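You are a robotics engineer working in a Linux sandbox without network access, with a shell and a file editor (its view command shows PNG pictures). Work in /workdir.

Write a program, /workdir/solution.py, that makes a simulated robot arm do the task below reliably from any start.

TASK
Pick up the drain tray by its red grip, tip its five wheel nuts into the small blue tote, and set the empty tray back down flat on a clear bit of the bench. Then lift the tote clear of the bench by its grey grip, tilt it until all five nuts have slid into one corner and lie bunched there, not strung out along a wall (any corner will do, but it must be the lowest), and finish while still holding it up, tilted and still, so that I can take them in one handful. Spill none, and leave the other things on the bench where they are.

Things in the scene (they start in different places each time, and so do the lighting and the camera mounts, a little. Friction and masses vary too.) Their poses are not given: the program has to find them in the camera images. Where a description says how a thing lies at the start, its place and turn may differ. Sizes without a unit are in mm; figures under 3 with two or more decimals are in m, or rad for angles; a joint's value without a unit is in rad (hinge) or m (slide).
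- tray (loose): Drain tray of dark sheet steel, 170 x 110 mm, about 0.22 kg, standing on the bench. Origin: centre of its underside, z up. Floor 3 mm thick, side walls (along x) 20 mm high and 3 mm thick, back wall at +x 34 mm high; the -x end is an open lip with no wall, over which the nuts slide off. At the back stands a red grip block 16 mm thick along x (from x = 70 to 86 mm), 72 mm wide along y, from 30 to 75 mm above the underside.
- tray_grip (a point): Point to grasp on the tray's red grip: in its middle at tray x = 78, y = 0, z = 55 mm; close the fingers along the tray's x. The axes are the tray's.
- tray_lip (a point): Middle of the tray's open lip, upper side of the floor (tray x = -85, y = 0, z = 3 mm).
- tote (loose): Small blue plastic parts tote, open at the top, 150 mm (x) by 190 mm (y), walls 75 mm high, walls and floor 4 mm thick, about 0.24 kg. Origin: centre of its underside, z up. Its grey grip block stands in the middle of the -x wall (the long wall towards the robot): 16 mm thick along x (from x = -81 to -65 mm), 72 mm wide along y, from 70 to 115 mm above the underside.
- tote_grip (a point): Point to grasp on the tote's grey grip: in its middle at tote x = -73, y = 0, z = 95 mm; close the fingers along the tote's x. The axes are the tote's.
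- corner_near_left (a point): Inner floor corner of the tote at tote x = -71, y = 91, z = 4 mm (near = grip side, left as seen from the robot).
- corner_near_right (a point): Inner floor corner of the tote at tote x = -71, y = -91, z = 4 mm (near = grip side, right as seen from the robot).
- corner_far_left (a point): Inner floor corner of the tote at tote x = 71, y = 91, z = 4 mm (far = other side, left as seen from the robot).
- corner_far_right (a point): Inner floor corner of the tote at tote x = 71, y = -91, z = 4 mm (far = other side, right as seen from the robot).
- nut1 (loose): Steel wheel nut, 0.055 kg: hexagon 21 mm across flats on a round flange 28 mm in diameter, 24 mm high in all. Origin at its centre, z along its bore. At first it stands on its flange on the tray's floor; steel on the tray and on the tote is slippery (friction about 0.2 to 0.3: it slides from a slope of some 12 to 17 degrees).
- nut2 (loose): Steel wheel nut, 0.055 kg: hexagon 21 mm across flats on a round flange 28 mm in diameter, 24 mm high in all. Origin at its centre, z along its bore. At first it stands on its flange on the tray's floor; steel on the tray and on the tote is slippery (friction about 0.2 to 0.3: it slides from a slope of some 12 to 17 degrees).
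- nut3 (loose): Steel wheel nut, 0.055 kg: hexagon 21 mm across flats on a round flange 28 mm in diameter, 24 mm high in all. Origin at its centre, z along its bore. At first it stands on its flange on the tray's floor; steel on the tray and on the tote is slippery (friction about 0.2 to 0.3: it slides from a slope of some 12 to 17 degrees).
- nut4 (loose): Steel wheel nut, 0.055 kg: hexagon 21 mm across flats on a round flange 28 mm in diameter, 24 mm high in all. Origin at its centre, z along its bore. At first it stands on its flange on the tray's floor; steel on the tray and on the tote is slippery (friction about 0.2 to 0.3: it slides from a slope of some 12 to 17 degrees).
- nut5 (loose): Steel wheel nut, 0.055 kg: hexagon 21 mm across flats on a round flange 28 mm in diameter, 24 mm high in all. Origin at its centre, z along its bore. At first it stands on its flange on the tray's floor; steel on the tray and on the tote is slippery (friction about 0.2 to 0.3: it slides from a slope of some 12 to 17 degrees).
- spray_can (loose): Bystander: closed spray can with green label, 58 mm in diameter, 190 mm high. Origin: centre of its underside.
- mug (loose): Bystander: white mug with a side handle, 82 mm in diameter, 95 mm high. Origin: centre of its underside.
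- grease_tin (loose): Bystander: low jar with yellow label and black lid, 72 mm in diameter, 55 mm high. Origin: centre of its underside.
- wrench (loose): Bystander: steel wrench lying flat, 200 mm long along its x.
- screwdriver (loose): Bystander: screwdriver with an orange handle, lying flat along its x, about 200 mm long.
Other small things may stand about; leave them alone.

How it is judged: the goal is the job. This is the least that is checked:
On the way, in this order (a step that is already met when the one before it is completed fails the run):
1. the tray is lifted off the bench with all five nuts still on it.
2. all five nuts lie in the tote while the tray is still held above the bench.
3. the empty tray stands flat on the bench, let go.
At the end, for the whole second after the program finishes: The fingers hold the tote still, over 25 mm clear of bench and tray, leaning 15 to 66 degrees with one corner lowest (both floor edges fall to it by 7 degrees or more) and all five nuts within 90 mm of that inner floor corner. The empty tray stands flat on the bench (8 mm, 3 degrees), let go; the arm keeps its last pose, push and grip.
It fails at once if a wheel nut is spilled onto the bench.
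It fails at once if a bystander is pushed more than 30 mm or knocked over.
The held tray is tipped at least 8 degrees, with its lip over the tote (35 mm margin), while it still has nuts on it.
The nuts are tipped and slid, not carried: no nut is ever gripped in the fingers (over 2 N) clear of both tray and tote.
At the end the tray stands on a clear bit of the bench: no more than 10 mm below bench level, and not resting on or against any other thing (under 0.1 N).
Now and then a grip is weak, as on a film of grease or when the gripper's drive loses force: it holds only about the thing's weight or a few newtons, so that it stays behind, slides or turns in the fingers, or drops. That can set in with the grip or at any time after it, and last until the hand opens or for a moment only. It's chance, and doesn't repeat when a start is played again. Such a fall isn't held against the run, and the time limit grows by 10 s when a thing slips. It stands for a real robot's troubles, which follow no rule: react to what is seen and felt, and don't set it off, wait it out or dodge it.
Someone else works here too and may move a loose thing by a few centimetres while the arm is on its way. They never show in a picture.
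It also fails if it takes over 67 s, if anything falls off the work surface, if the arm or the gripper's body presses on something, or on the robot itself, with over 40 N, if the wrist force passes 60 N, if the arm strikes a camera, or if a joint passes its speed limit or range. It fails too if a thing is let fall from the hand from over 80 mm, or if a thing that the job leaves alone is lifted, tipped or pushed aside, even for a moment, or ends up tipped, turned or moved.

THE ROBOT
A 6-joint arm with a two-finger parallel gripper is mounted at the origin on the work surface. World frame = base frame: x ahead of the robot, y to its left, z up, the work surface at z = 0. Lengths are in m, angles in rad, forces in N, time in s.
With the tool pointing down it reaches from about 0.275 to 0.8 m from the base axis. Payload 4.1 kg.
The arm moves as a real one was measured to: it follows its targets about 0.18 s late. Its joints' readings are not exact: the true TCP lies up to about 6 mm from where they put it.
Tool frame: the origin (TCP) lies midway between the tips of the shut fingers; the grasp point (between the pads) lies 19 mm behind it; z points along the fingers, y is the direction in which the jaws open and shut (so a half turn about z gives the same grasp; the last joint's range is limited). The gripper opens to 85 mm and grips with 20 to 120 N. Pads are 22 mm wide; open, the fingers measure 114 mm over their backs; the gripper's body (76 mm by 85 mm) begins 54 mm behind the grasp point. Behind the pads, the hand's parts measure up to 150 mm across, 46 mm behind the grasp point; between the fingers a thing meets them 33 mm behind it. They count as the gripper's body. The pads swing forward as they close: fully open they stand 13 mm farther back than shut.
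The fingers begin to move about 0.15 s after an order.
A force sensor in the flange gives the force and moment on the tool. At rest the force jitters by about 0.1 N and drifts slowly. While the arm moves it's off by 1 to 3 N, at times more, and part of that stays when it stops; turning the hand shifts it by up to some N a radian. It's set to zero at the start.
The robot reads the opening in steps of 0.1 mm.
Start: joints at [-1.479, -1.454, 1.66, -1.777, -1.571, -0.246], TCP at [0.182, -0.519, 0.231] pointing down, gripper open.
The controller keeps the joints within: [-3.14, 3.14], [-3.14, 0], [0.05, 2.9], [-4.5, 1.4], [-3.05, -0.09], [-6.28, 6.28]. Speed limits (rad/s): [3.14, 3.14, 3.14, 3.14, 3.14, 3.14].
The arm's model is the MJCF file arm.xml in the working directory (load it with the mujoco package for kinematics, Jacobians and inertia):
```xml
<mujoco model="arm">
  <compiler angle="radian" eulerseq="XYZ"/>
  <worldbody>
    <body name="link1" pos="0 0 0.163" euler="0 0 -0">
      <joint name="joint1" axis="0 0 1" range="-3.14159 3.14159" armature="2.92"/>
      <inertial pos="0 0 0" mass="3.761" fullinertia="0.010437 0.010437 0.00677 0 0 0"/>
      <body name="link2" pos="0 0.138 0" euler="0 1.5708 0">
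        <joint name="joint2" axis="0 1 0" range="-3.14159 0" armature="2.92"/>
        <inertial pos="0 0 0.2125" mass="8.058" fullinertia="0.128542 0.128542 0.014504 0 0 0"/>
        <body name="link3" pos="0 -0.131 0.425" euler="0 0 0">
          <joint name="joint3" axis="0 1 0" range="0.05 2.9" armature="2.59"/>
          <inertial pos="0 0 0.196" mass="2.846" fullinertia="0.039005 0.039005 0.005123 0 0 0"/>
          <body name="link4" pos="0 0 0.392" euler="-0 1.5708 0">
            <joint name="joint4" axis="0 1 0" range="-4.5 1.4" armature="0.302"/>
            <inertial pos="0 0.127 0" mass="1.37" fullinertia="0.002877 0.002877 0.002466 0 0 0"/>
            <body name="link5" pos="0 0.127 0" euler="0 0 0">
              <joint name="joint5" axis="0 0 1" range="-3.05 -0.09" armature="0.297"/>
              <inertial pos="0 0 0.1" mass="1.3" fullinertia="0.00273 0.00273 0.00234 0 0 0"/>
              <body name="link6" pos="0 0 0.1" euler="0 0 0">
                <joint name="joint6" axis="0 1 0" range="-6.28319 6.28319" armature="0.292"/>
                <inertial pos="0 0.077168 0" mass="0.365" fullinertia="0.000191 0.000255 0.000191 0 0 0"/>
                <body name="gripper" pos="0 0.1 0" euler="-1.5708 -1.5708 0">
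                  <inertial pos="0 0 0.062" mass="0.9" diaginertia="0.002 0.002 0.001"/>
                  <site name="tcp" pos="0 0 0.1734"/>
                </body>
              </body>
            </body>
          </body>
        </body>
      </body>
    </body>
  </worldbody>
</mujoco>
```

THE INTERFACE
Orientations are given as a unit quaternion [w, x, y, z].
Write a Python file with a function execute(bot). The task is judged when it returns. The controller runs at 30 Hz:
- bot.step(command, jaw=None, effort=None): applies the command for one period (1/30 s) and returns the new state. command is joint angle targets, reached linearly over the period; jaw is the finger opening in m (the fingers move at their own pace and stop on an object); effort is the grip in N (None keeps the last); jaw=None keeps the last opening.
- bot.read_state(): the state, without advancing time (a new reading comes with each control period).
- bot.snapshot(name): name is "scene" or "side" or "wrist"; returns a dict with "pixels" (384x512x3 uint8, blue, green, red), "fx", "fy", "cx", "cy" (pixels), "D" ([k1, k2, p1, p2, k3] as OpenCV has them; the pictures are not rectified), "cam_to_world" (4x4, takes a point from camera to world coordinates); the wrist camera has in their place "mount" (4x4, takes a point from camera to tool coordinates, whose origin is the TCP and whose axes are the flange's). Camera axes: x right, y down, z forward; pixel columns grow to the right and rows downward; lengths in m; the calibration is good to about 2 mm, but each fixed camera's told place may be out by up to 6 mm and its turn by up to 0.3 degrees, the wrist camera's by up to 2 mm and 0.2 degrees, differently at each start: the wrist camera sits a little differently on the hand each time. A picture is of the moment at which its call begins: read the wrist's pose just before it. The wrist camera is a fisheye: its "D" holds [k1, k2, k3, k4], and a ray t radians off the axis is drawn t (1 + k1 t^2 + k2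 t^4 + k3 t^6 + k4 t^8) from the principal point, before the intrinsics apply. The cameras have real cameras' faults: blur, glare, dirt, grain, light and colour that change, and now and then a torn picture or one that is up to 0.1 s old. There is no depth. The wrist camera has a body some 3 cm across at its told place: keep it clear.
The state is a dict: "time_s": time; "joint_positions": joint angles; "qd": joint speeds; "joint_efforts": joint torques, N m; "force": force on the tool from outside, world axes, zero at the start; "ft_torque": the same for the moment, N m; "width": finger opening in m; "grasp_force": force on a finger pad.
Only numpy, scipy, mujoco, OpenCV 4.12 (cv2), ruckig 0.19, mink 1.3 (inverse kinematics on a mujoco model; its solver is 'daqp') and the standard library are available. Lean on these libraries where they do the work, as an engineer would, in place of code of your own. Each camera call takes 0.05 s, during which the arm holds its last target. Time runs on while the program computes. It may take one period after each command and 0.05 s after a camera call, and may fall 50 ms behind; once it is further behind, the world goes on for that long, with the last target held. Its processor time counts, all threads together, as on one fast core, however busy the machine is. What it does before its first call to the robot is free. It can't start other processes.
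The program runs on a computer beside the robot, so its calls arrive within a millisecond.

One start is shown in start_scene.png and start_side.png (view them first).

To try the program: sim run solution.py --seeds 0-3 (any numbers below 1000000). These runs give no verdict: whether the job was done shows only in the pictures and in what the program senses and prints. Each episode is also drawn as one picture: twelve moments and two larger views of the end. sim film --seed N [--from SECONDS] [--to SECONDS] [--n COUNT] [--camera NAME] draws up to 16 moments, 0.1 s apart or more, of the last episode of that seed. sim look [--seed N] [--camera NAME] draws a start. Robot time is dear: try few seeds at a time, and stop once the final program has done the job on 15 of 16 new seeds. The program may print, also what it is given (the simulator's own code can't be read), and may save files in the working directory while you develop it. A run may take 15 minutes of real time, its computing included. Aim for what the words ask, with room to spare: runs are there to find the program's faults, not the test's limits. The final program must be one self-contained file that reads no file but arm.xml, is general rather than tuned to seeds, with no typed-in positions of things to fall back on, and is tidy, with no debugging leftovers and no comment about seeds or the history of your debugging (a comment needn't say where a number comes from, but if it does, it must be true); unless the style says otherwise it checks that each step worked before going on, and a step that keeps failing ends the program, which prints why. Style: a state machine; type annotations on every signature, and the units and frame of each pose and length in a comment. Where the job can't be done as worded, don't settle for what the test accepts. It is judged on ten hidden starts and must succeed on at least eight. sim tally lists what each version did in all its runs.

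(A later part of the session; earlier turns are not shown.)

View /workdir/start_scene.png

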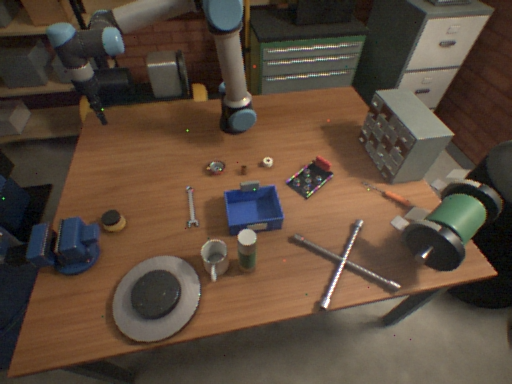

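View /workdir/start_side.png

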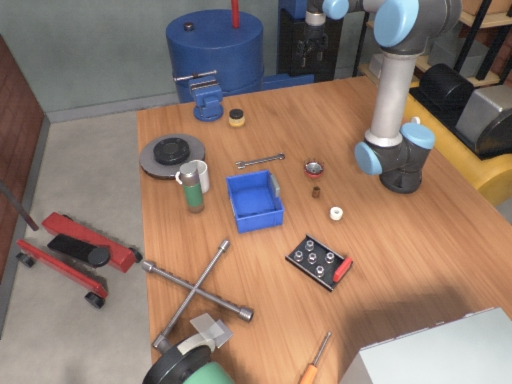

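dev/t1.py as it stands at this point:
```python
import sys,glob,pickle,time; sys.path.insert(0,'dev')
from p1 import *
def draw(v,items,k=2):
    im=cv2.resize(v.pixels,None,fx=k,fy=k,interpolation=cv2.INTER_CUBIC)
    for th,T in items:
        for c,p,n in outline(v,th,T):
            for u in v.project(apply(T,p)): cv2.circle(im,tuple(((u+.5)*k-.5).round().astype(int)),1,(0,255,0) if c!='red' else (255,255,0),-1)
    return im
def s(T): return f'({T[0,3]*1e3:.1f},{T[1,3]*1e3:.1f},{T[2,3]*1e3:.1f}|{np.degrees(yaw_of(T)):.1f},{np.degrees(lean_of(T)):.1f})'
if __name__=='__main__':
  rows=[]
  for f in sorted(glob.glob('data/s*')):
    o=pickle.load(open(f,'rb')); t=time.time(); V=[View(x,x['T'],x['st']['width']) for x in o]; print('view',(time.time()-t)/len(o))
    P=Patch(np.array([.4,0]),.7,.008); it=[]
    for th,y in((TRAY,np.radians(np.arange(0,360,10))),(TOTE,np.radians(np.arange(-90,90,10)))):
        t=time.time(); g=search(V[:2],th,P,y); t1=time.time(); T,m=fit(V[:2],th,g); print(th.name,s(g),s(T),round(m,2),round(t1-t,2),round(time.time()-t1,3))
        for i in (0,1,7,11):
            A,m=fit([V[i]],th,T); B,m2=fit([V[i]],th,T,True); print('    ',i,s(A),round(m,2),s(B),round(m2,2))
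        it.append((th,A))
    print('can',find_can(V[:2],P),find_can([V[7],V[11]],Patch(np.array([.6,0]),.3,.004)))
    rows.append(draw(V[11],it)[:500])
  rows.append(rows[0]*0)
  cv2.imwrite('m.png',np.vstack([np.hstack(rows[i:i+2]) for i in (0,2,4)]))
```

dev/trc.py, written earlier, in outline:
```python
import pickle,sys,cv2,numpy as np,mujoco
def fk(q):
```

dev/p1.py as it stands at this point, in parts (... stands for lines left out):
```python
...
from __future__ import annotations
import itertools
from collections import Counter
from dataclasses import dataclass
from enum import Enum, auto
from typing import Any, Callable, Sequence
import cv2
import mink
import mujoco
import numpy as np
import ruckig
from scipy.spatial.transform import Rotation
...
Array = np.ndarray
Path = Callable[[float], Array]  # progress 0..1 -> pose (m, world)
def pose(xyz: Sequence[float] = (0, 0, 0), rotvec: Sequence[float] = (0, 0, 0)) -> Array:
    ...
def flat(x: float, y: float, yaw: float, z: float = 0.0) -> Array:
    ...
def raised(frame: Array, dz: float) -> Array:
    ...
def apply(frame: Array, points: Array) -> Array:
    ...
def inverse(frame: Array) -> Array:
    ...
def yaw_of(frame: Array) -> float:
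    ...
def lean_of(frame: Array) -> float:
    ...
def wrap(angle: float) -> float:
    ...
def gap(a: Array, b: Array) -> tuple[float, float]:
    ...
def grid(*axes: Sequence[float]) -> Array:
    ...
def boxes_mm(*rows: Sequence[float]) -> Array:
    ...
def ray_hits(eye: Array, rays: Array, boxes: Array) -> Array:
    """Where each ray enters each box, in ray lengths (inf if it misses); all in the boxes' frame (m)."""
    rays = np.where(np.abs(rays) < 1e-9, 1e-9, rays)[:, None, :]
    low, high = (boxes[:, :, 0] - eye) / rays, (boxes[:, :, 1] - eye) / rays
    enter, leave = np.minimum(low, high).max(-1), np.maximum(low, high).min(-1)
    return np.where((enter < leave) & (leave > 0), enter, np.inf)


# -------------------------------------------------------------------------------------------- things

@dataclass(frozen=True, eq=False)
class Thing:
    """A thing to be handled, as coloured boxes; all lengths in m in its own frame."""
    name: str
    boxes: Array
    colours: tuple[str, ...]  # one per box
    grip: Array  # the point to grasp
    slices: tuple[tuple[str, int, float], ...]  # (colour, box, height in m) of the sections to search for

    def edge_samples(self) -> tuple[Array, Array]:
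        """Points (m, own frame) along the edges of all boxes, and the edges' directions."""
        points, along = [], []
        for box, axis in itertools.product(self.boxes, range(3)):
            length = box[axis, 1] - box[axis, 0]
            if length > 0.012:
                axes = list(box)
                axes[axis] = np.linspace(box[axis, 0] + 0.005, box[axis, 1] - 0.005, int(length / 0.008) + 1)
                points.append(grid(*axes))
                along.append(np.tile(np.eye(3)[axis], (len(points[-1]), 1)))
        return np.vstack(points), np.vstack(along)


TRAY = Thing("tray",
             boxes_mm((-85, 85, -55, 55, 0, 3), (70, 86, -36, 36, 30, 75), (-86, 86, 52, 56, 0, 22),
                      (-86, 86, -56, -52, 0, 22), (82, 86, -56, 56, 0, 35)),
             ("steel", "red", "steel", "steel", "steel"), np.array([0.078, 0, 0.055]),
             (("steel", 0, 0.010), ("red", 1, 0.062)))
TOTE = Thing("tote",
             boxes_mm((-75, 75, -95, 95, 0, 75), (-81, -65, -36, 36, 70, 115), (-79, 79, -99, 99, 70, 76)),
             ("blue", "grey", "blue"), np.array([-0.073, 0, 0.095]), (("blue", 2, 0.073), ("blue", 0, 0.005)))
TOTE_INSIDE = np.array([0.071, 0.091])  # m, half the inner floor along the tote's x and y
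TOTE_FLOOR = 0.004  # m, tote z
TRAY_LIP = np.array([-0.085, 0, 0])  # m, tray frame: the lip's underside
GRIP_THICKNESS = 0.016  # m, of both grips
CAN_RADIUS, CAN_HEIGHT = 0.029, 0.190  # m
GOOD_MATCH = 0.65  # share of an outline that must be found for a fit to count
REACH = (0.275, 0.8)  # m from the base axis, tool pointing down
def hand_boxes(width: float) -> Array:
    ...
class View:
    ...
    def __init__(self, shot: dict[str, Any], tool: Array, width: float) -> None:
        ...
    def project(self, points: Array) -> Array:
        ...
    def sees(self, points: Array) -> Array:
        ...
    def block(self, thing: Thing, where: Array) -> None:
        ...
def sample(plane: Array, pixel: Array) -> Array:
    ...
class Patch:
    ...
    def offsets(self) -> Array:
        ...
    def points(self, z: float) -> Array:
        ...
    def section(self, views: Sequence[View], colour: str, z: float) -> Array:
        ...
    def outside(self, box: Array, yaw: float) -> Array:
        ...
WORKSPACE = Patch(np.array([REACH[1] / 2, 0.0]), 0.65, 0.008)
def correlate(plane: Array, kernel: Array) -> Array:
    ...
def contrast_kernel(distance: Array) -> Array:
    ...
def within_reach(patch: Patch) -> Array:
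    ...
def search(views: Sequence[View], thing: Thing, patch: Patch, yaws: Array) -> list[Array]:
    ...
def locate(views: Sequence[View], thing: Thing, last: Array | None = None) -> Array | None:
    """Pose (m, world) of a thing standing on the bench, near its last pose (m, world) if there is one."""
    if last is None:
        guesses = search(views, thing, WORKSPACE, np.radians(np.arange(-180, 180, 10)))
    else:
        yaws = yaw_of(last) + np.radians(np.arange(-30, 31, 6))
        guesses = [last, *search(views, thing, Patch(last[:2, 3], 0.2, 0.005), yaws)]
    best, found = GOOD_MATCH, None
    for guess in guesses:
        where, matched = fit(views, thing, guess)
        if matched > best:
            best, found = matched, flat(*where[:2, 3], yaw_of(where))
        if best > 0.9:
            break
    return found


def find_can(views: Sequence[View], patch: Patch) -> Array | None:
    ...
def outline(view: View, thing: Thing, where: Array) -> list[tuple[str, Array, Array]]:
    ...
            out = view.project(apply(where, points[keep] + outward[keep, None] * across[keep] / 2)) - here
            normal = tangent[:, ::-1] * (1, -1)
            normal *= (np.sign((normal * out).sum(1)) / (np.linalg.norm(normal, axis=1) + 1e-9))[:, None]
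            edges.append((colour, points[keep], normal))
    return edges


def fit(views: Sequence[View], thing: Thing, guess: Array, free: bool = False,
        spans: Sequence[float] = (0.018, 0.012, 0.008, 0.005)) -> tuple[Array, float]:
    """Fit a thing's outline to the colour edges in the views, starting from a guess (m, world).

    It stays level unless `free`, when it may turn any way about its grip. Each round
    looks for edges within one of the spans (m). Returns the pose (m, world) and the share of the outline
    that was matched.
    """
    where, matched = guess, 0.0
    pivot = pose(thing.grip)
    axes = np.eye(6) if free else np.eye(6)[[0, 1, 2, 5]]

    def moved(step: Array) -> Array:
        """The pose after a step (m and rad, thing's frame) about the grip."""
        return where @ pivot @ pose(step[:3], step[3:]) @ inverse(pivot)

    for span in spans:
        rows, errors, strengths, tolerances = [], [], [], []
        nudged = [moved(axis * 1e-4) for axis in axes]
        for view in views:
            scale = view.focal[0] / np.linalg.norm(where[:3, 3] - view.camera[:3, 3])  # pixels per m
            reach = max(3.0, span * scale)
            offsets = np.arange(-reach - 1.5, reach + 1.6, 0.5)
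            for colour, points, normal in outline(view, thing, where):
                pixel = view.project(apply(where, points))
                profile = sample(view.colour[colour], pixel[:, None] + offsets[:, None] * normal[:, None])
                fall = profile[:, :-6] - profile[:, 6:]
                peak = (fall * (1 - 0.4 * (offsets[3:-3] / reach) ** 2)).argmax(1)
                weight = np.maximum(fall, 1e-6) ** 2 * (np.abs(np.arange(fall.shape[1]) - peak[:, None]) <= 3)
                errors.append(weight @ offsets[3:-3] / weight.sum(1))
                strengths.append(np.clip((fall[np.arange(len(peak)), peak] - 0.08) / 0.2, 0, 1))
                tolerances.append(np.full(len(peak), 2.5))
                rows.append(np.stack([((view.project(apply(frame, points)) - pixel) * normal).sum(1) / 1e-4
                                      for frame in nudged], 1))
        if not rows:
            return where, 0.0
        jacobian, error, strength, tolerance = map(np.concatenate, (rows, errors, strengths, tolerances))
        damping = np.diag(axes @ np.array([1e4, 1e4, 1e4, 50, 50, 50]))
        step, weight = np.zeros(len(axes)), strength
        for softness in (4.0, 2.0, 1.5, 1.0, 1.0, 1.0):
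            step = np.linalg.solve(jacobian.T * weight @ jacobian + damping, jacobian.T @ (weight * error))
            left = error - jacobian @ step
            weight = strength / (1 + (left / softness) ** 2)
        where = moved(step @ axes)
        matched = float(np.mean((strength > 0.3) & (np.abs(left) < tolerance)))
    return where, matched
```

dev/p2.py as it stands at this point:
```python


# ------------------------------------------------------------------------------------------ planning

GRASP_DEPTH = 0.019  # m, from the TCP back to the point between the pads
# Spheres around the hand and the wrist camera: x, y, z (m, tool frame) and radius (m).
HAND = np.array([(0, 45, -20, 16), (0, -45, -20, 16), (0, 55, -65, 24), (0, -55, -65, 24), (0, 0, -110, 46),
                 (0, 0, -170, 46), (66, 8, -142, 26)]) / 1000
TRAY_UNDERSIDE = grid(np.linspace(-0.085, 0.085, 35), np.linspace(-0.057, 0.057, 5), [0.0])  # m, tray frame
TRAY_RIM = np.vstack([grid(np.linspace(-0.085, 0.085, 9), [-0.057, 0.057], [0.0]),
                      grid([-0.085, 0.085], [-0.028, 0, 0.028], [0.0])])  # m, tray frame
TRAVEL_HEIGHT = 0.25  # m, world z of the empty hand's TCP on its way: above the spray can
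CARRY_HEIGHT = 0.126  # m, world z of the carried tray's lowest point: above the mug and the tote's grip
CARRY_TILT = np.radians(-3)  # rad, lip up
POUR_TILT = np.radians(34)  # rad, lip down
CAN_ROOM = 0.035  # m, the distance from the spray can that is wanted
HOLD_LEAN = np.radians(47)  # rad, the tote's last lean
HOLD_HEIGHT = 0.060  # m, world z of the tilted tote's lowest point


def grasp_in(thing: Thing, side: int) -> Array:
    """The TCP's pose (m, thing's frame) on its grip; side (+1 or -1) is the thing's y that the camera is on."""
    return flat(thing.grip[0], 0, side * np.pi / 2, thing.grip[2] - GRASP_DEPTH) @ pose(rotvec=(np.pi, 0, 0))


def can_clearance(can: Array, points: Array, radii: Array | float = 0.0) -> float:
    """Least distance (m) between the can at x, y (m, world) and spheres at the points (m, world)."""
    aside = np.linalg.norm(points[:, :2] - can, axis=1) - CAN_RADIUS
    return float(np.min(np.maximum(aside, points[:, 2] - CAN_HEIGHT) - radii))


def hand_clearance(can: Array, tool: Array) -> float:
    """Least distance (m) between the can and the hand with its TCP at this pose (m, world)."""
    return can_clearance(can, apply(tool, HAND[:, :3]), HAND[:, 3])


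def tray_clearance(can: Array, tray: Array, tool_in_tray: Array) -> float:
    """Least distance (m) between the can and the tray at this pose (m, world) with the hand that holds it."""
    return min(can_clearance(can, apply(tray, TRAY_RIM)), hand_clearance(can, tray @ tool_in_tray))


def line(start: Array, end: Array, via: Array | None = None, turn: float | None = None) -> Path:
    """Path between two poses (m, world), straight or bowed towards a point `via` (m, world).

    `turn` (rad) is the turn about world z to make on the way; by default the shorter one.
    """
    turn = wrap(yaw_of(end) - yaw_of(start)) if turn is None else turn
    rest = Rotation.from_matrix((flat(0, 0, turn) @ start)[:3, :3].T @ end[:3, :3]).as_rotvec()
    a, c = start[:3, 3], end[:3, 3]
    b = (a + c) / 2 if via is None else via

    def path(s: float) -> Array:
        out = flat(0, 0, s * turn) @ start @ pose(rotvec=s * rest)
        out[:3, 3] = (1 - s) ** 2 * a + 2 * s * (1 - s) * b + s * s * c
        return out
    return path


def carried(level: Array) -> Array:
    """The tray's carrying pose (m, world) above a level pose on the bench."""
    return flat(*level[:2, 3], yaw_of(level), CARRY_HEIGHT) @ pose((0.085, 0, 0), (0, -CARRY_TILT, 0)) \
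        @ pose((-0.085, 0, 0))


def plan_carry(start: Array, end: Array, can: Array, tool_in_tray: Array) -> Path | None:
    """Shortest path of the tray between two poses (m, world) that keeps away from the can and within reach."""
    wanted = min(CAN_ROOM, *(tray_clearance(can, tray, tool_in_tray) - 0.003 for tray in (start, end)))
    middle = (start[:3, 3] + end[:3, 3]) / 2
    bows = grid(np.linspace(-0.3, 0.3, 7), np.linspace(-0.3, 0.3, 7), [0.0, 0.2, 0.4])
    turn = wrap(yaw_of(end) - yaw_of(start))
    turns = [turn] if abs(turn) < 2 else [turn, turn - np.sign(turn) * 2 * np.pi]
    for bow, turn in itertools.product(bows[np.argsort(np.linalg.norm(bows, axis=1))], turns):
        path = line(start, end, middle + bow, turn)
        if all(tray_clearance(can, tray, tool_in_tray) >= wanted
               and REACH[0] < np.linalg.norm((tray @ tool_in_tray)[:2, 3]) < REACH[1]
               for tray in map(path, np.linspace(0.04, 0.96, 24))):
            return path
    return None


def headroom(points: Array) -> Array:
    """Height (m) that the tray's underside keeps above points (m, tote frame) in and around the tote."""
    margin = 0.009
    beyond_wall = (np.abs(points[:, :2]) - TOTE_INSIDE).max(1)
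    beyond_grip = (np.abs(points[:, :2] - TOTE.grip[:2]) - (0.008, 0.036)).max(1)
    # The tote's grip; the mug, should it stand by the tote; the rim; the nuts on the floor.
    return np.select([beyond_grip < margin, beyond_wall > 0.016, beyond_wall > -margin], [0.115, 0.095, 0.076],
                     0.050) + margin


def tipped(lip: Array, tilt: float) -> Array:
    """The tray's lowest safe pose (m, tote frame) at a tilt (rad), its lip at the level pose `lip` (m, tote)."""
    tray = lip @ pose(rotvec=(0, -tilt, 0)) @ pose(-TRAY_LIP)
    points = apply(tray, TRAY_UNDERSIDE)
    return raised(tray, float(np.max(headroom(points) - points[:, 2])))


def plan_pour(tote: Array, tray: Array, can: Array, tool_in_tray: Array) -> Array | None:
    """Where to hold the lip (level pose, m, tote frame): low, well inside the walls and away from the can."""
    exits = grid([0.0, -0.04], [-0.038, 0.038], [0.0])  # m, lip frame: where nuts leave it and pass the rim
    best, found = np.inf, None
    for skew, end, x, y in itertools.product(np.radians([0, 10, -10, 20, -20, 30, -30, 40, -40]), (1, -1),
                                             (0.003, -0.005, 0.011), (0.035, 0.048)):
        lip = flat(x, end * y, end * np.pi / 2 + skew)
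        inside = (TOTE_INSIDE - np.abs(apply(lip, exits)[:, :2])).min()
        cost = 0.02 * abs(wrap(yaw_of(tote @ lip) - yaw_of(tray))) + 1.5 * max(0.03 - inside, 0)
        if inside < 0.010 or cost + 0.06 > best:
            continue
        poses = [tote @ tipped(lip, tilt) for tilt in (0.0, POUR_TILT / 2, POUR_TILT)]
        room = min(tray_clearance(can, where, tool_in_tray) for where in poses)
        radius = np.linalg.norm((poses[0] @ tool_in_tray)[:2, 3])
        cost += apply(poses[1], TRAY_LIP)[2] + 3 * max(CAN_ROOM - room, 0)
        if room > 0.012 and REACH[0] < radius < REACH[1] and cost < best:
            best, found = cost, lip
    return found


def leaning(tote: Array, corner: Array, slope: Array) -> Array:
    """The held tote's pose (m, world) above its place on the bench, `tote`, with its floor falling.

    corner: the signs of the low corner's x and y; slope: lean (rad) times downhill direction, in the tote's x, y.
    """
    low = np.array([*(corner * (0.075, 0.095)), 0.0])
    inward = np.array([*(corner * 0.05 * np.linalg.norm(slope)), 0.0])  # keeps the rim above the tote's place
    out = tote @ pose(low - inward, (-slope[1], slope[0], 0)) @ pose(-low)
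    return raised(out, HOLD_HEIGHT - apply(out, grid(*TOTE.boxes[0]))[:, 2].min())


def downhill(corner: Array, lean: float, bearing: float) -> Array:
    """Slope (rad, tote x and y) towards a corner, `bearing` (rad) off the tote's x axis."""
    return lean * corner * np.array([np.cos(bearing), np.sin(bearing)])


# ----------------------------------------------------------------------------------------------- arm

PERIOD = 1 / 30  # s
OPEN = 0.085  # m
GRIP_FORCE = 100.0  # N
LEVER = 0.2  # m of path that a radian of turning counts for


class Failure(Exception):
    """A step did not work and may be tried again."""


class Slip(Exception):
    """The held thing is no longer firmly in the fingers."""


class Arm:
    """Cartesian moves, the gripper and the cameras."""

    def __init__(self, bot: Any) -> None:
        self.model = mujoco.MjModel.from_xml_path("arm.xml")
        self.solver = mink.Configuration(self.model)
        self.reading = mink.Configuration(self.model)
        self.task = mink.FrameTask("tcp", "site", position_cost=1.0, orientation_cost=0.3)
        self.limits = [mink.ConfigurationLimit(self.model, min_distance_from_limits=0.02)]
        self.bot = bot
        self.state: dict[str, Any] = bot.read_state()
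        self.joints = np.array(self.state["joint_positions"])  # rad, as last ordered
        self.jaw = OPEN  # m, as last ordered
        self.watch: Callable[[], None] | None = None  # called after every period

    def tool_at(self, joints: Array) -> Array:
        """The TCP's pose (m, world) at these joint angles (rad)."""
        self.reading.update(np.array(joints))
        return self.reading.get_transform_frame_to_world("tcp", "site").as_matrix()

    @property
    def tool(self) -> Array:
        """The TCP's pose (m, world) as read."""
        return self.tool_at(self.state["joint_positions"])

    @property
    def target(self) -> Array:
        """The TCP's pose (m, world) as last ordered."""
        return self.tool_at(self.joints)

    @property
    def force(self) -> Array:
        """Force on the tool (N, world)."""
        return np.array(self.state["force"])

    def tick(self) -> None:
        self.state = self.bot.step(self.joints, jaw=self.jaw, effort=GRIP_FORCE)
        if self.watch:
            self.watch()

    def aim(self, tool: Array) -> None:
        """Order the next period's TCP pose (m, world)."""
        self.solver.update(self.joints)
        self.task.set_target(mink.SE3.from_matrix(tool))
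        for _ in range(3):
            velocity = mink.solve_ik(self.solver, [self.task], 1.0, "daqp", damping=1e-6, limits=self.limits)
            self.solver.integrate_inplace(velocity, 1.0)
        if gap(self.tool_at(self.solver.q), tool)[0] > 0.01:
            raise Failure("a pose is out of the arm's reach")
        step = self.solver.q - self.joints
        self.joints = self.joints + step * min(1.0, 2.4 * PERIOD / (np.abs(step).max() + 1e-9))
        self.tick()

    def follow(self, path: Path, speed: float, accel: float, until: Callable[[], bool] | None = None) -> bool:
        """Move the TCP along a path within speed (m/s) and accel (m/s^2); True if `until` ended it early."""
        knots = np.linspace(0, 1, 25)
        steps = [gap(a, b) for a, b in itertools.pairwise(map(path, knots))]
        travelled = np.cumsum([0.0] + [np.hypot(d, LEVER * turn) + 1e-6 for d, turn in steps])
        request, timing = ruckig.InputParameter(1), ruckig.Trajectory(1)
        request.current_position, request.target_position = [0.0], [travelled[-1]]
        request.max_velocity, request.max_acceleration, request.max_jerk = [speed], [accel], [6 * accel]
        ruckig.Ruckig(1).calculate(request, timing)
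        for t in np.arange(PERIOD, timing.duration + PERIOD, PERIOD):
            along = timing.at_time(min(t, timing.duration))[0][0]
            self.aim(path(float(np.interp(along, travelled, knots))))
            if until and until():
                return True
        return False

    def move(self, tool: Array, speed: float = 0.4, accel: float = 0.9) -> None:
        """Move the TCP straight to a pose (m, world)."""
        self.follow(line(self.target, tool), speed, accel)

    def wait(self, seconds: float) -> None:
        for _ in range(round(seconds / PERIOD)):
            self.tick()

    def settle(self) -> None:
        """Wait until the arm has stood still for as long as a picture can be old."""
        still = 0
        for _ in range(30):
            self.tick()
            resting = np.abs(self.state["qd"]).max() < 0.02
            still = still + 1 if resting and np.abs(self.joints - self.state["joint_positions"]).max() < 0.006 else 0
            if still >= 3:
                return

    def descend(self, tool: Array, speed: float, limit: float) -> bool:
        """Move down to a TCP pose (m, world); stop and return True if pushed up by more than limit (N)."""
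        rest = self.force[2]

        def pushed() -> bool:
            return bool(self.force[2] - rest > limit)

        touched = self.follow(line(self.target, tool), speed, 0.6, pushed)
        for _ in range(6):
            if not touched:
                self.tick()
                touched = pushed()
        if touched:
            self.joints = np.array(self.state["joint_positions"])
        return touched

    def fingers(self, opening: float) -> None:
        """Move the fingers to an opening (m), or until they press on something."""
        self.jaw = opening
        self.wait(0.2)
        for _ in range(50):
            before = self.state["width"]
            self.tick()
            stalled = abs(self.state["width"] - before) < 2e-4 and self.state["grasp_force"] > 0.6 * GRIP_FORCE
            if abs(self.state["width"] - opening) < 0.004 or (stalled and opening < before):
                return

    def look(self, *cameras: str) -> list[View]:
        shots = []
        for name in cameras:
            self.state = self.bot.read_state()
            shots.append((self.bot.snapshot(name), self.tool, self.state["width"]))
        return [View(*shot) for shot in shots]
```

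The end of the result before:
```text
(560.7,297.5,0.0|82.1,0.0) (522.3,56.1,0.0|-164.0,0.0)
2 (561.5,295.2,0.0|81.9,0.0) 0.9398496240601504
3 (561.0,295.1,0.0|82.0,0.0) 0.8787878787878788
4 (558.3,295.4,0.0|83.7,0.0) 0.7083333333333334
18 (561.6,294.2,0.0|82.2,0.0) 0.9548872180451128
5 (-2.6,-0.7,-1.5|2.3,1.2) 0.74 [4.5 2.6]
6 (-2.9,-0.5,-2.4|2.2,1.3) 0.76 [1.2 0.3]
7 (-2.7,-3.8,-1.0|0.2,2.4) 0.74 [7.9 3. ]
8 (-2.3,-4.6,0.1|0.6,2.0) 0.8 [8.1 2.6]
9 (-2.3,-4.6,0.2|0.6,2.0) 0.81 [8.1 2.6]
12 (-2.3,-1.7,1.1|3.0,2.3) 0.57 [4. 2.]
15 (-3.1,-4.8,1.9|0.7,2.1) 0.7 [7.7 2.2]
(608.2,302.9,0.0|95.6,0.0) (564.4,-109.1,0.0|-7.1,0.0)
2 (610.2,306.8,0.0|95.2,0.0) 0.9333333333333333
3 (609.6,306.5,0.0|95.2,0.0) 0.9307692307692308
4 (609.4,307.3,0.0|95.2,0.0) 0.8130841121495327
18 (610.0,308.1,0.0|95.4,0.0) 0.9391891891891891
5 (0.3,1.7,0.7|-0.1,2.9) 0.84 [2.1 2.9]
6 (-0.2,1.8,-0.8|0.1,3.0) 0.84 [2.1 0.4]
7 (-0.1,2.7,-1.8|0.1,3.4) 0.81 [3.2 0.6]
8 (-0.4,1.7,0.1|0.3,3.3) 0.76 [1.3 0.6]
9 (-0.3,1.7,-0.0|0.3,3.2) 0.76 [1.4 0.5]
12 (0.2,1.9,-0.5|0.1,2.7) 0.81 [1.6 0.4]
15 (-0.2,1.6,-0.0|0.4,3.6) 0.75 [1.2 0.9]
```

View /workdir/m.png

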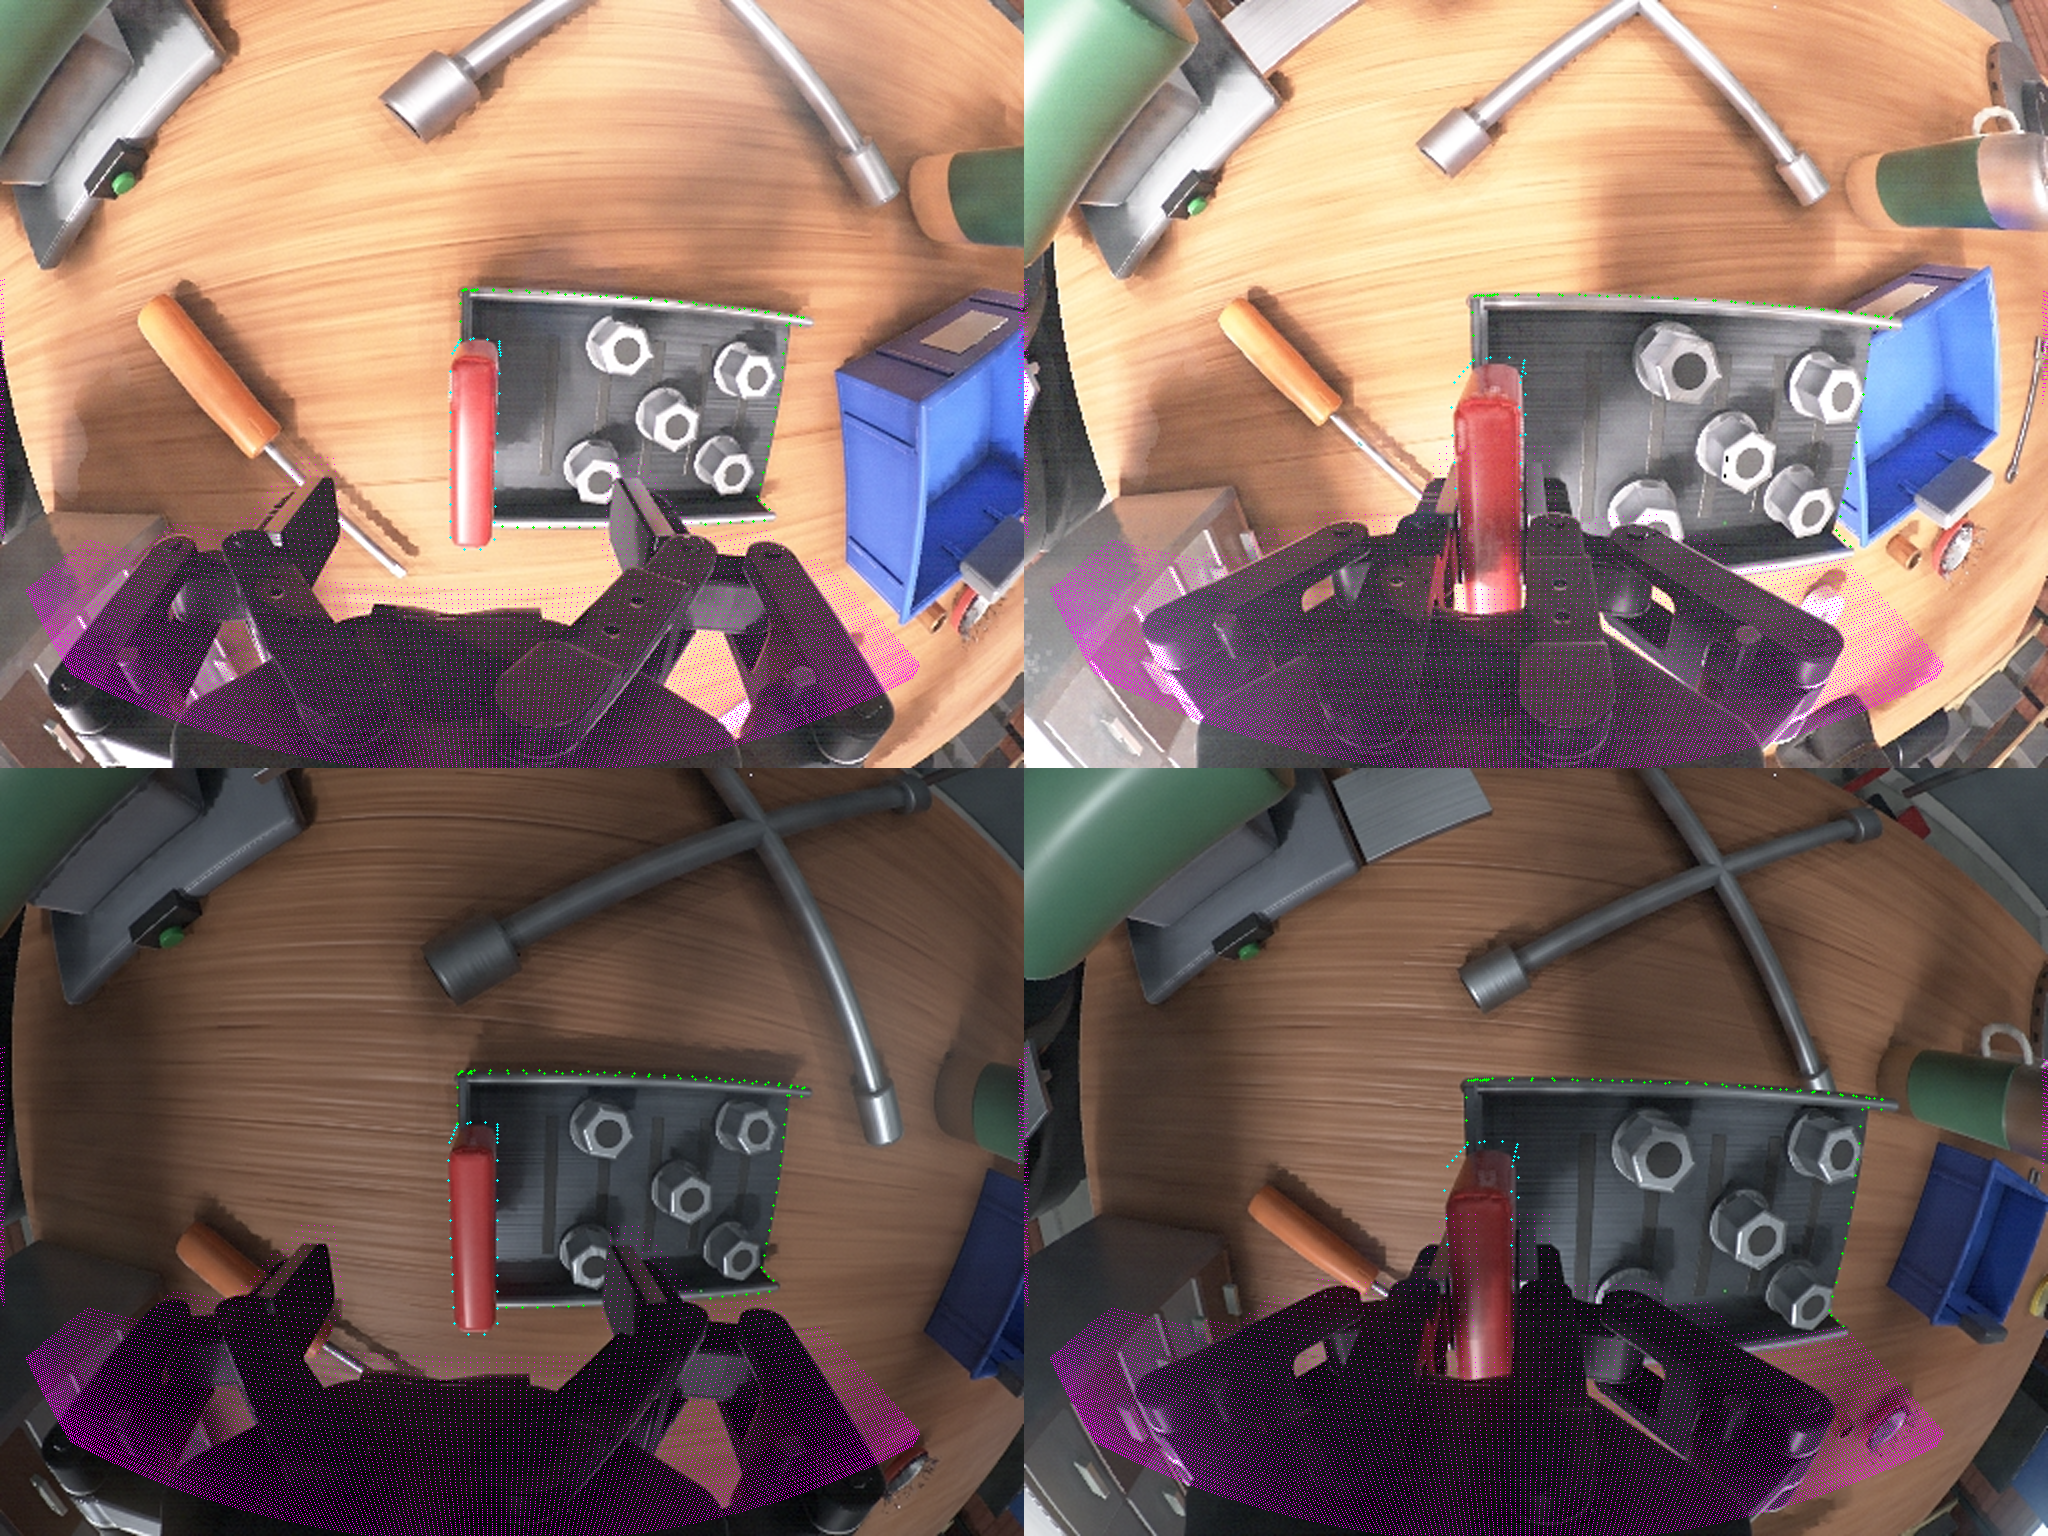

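```bash
cd /workdir; cat dev/bunch2.txt; python - <<'E'
s=open('dev/p1.py').read()
s=s.replace('''sections to search for
''','''sections to search for
    heading: float  # rad, how far its x axis can be turned from the world's
''')
s=s.replace('("red", 1, 0.062)))','("red", 1, 0.062)), np.pi)').replace('("blue", 0, 0.005)))','("blue", 0, 0.005)),\n             np.pi / 2)')
s=s.replace("np.radians(np.arange(-180, 180, 10))","np.arange(-thing.heading, thing.heading, np.radians(10))")
s=s.replace('''def fit(views: Sequence[View], thing: Thing, guess: Array, free: bool = False,''','''# The ways in which a fit may move a thing, of (x, y, z, turn about x, y, z) in the thing's frame.
LEVEL, IN_FINGERS, ANY_WAY = (0, 1, 2, 5), (1, 2, 3, 4), (0, 1, 2, 3, 4, 5)


def fit(views: Sequence[View], thing: Thing, guess: Array, freedom: Sequence[int] = LEVEL,''')
a=s.index('    It stays level unless'); b=s.index('    where, matched = guess')
s=s[:a]+'''    Each round looks for edges within one of the spans (m). Returns the pose (m, world) and the share of the
    outline that was matched.
    """
'''+s[b:]
s=s.replace('np.eye(6) if free else np.eye(6)[[0, 1, 2, 5]]','np.eye(6)[list(freedom)]')
s=s.replace("rows, errors, strengths, tolerances = [], [], [], []","rows, errors, strengths = [], [], []").replace("                tolerances.append(np.full(len(peak), 2.5))\n","").replace("jacobian, error, strength, tolerance = map(np.concatenate, (rows, errors, strengths, tolerances))","jacobian, error, strength = map(np.concatenate, (rows, errors, strengths))").replace("np.abs(left) < tolerance","np.abs(left) < 2.5")
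s+='''

def disc(diameter: int) -> Array:
    return cv2.getStructuringElement(cv2.MORPH_ELLIPSE, (diameter, diameter))


def nut_map(view: View, thing: Thing, where: Array) -> Array:
    """Spots, one per mm^2, where nuts show on the floor of a thing at this pose (m, world).

    Returns their x, y (m, thing's frame) at the height of a nut's centre.
    """
    (x0, x1), (y0, y1) = ((-69, 69), (-89, 89)) if thing is TOTE else ((-72, 62), (-44, 44))  # mm
    spots = grid(np.arange(x0, x1 + 1), np.arange(y0, y1 + 1), [15.0]) / 1000
    points, shape = apply(where, spots), (x1 - x0 + 1, y1 - y0 + 1)
    eye = apply(inverse(where), view.camera[:3, 3])
    seen = view.sees(points) & (ray_hits(eye, spots - eye, thing.boxes[1:2] + np.array([-0.003, 0.003]))[:, 0] > 1)
    seen = cv2.erode(seen.reshape(shape).astype(np.uint8), disc(7)) > 0
    pixel = view.project(points)
    light = cv2.medianBlur(sample(view.light, pixel).reshape(shape), 5)
    if thing is TOTE:
        blue = cv2.GaussianBlur(sample(-view.yellower - view.redder / 2, pixel).reshape(shape), (0, 0), 1)
        floor = cv2.morphologyEx(blue, cv2.MORPH_CLOSE, disc(71))
        marked = blue < 0.72 * floor
    else:
        marked = cv2.morphologyEx(light, cv2.MORPH_TOPHAT, disc(41)) > 0.3
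    outlined = cv2.morphologyEx(light, cv2.MORPH_GRADIENT, disc(3)) > 0.1
    mask = (seen & (marked | outlined) if thing is TOTE else seen & marked & outlined).astype(np.uint8)
    mask = cv2.morphologyEx(cv2.morphologyEx(mask, cv2.MORPH_CLOSE, disc(9 if thing is TOTE else 15)), cv2.MORPH_OPEN, disc(13))
    return spots[mask.ravel() > 0, :2]


def clutter(views: Sequence[View], patch: Patch) -> Array:
    """Map of the patch: 0 where some view shows bare wood, 1 where none does, NaN where no view reaches."""
    points = patch.points(0.003)
    least = np.full(len(points), np.nan)
    for view in views:
        pixel = view.project(points)
        redder, yellower = sample(view.redder, pixel) - view.wood[0], sample(view.yellower, pixel) - view.wood[1]
        odd = np.clip((np.abs(redder + yellower) + np.abs(redder - yellower) / 2 - 0.2) / 0.15, 0, 1)
        least = np.fmin(least, np.where(view.sees(points), odd, np.nan))
    return least.reshape(len(patch.offsets), -1)
'''
open('dev/p1.py','w').write(s)
s=open('dev/p2.py').read()
a=s.index('def leaning('); b=s.index('def downhill')
s=s[:a]+'''def plan_place(views: Sequence[View], home: Array, tote: Array, can: Array, tool_in_tray: Array) -> Array:
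    """The clearest level pose (m, world) for the tray near `home` (m, world), where it was picked up."""
    patch = Patch(home[:2, 3], 0.24, 0.004)
    points, shape = patch.points(0), (len(patch.offsets),) * 2
    was_tray = (np.abs(apply(inverse(home), points)[:, :2]) < (0.1, 0.07)).all(1).reshape(shape)
    is_tote = (np.abs(apply(inverse(tote), points)[:, :2]) < (0.079, 0.099)).all(1).reshape(shape)
    seen = clutter(views, patch)
    taken = np.maximum(np.where(np.isnan(seen), 0.3 * ~was_tray, seen), is_tote).astype(np.float32)
    shift = np.linalg.norm(points - home[:3, 3], axis=1)
    options = []
    for skew in np.radians([0, -12, 12]):
        outside = patch.outside(TRAY.boxes[0], yaw_of(home) + skew)
        cost = correlate(taken, np.clip(1 - outside / 0.03, 0, 1)).ravel() + 300 * shift + 30 * abs(skew)
        options += [(cost[i], *points[i, :2], yaw_of(home) + skew) for i in np.flatnonzero(shift < 0.07)]
    wanted = min(CAN_ROOM, tray_clearance(can, home, tool_in_tray))
    for _, x, y, yaw in sorted(options):
        spot = flat(x, y, yaw)
        if (tray_clearance(can, spot, tool_in_tray) >= wanted
                and REACH[0] < np.linalg.norm((spot @ tool_in_tray)[:2, 3]) < REACH[1]):
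            return spot
    return home


def leaning(tote: Array, corner: Array, slope: Array) -> Array:
    """The held tote's pose (m, world) above its place on the bench, `tote` (m, world), with its floor falling.

    corner: the signs of the low corner's x and y; slope: lean (rad) times downhill direction, in the tote's x, y.
    On the low sides it stays above its own place, which is known to be free.
    """
    turned = pose(rotvec=(-slope[1], slope[0], 0))
    hull = apply(turned, np.vstack([grid(*TOTE.boxes[0]), grid(*TOTE.boxes[2])]))
    overhang = (hull[:, :2] * corner).max(0) - TOTE.boxes[2, :2, 1] + 0.015 * np.linalg.norm(slope)
    return tote @ pose((*(-corner * overhang), HOLD_HEIGHT - hull[:, 2].min())) @ turned


'''+s[b:]
open('dev/p2.py','w').write(s)
E
cat > dev/t6.py <<'E'
import sys; sys.path.insert(0,'dev')
from t1 import *
from trc import fk
exec(open('dev/p2.py').read())
def nutview(v,th,W):
    pts=apply(W,grid(np.arange(-.09,.09,.001),np.arange(-.1,.1,.001),[.015])); px=v.project(pts)
    im=np.stack([sample(v.pixels[...,c].astype('f4'),px).reshape(180,-1) for c in range(3)],-1); im=np.clip(im*130/np.median(im.max(2)),0,255).astype('u1')
    n=nut_map(v,th,W); m=np.zeros(im.shape[:2],'u1'); m[(n[:,0]*1e3+90).round().astype(int),(n[:,1]*1e3+100).round().astype(int)]=1
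    cv2.drawContours(im,cv2.findContours(m,0,1)[0],-1,(0,255,255)); cv2.putText(im,str(len(n)),(150,12),0,.45,(0,255,0)); return im,n
if __name__=='__main__':
  rows=[]
  for f in sorted(glob.glob('data/a_*')):
    st,sh=pickle.load(open(f,'rb')); V=[View(x,fk(x['st']['joint_positions']),x['st']['width']) for x in sh]; TT=[fk(x['st']['joint_positions']) for x in sh]
    T=locate(V[:2],TRAY); O=locate(V[:2],TOTE); can=find_can(V[:2],WORKSPACE); print(s(T),s(O))
    G=grasp_in(TRAY,-1); ref=inverse(G); r=[]
    for i in (5,6,7,8,9,12,15):
        A,m=fit([V[i]],TRAY,TT[i]@ref,IN_FINGERS); h=inverse(TT[i])@A; d=inverse(ref@pose(TRAY.grip))@h@pose(TRAY.grip); print(i,round(m,2),(d[:3,3]*1e3).round(1),np.degrees(Rotation.from_matrix(d[:3,:3]).as_rotvec()).round(1))
        if i==5: ref=h
        if i in(5,8,12,15): r.append(nutview(V[i],TRAY,TT[i]@inverse(G))[0])
    r.append(nutview(V[18],TRAY,locate([V[18]],TRAY,T))[0])
    r.append(nutview(V[19],TOTE,locate([V[19]],TOTE,O))[0])
    for i in (22,24,25): r.append(nutview(V[i],TOTE,fit([V[i]],TOTE,TT[i]@inverse(grasp_in(TOTE,-1)),IN_FINGERS)[0])[0])
    rows.append(np.hstack(r))
    vs=V[15:18]; [v.block(TRAY,TT[15]@inverse(G)) for v in vs]
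    t=time.time(); print(s(plan_place(vs,T,O,can,G)),time.time()-t); P=Patch(T[:2,3],.24,.004)
    rows.append(cv2.cvtColor(np.hstack([cv2.resize((np.nan_to_num(clutter(x,P),nan=.4)*255).astype('u1'),(450,450),interpolation=0) for x in (vs[:1],vs[1:2],vs[2:],vs)]),cv2.COLOR_GRAY2BGR))
  cv2.imwrite('m.png',np.vstack(rows))
E
python dev/t6.py
```

View /workdir/m.png

```text
[ 65.40209526  68.69083168  77.83021389 115.82001199] 0.09166666666666666 0.029166666666666667
0 22 [ 80.  87.  93. 116.] 1.0 0.45
b75 22 [68. 81. 91. 93.] 0.64 0.18
b88 22 [67. 74. 89. 91.] 0.41 0.14
b105 22 [ 66.  86.  95. 117.] 0.55 0.45
b125 22 [ 86.  93. 114. 116.] 1.0 0.77
b75l60 22 [68. 81. 89. 91.] 0.64 0.14
b105,20 22 [ 66.  86. 111. 121.] 0.59 0.45
b10 22 [ 78.  88.  94. 116.] 0.91 0.5
b-20 22 [ 75.  91. 114. 119.] 0.86 0.64
wig 22 [67. 78. 89. 91.] 0.5 0.14
(560.7,297.5,0.0|82.1,0.0) (522.2,56.0,0.0|16.0,0.0)
5 0.8 [-0.  -2.6 -1.3] [-1.2  1.1 -0. ]
6 0.85 [-0.  -0.8  0.2] [ 0.5 -0.1  0. ]
7 0.73 [-0.1 -2.3 -2.8] [2.4 1.3 0. ]
8 0.81 [-0.  -2.  -2.7] [1.2 1.1 0. ]
9 0.82 [-0.  -2.  -2.7] [1.3 1.1 0. ]
12 0.71 [-0.1 -2.3 10.6] [ 0.6 -2.5  0. ]
15 0.72 [-0.1 -0.9 -2.4] [-0.5  1.8 -0. ]
(560.7,297.5,0.0|82.1,0.0) 0.08354806900024414
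(608.2,302.9,0.0|95.6,0.0) (564.4,-109.1,0.0|-7.1,0.0)
5 0.83 [-0.  -1.   5.7] [ 2.3 -0.9 -0. ]
6 0.83 [-0.   0.3 -3.2] [-0.2  0.7 -0. ]
7 0.79 [-0.   0.8 -3.9] [0.2 0.7 0. ]
8 0.73 [-0.   0.3 -3. ] [-0.2  0.9  0. ]
9 0.73 [ 0.   0.3 -2.4] [-0.2  0.8  0. ]
12 0.78 [ 0.   0.7 -0.8] [-0.5  0.2 -0. ]
15 0.7 [-0.   0.1 -2.4] [-0.1  0.9  0. ]
(608.2,302.9,0.0|95.6,0.0) 0.10015201568603516
```

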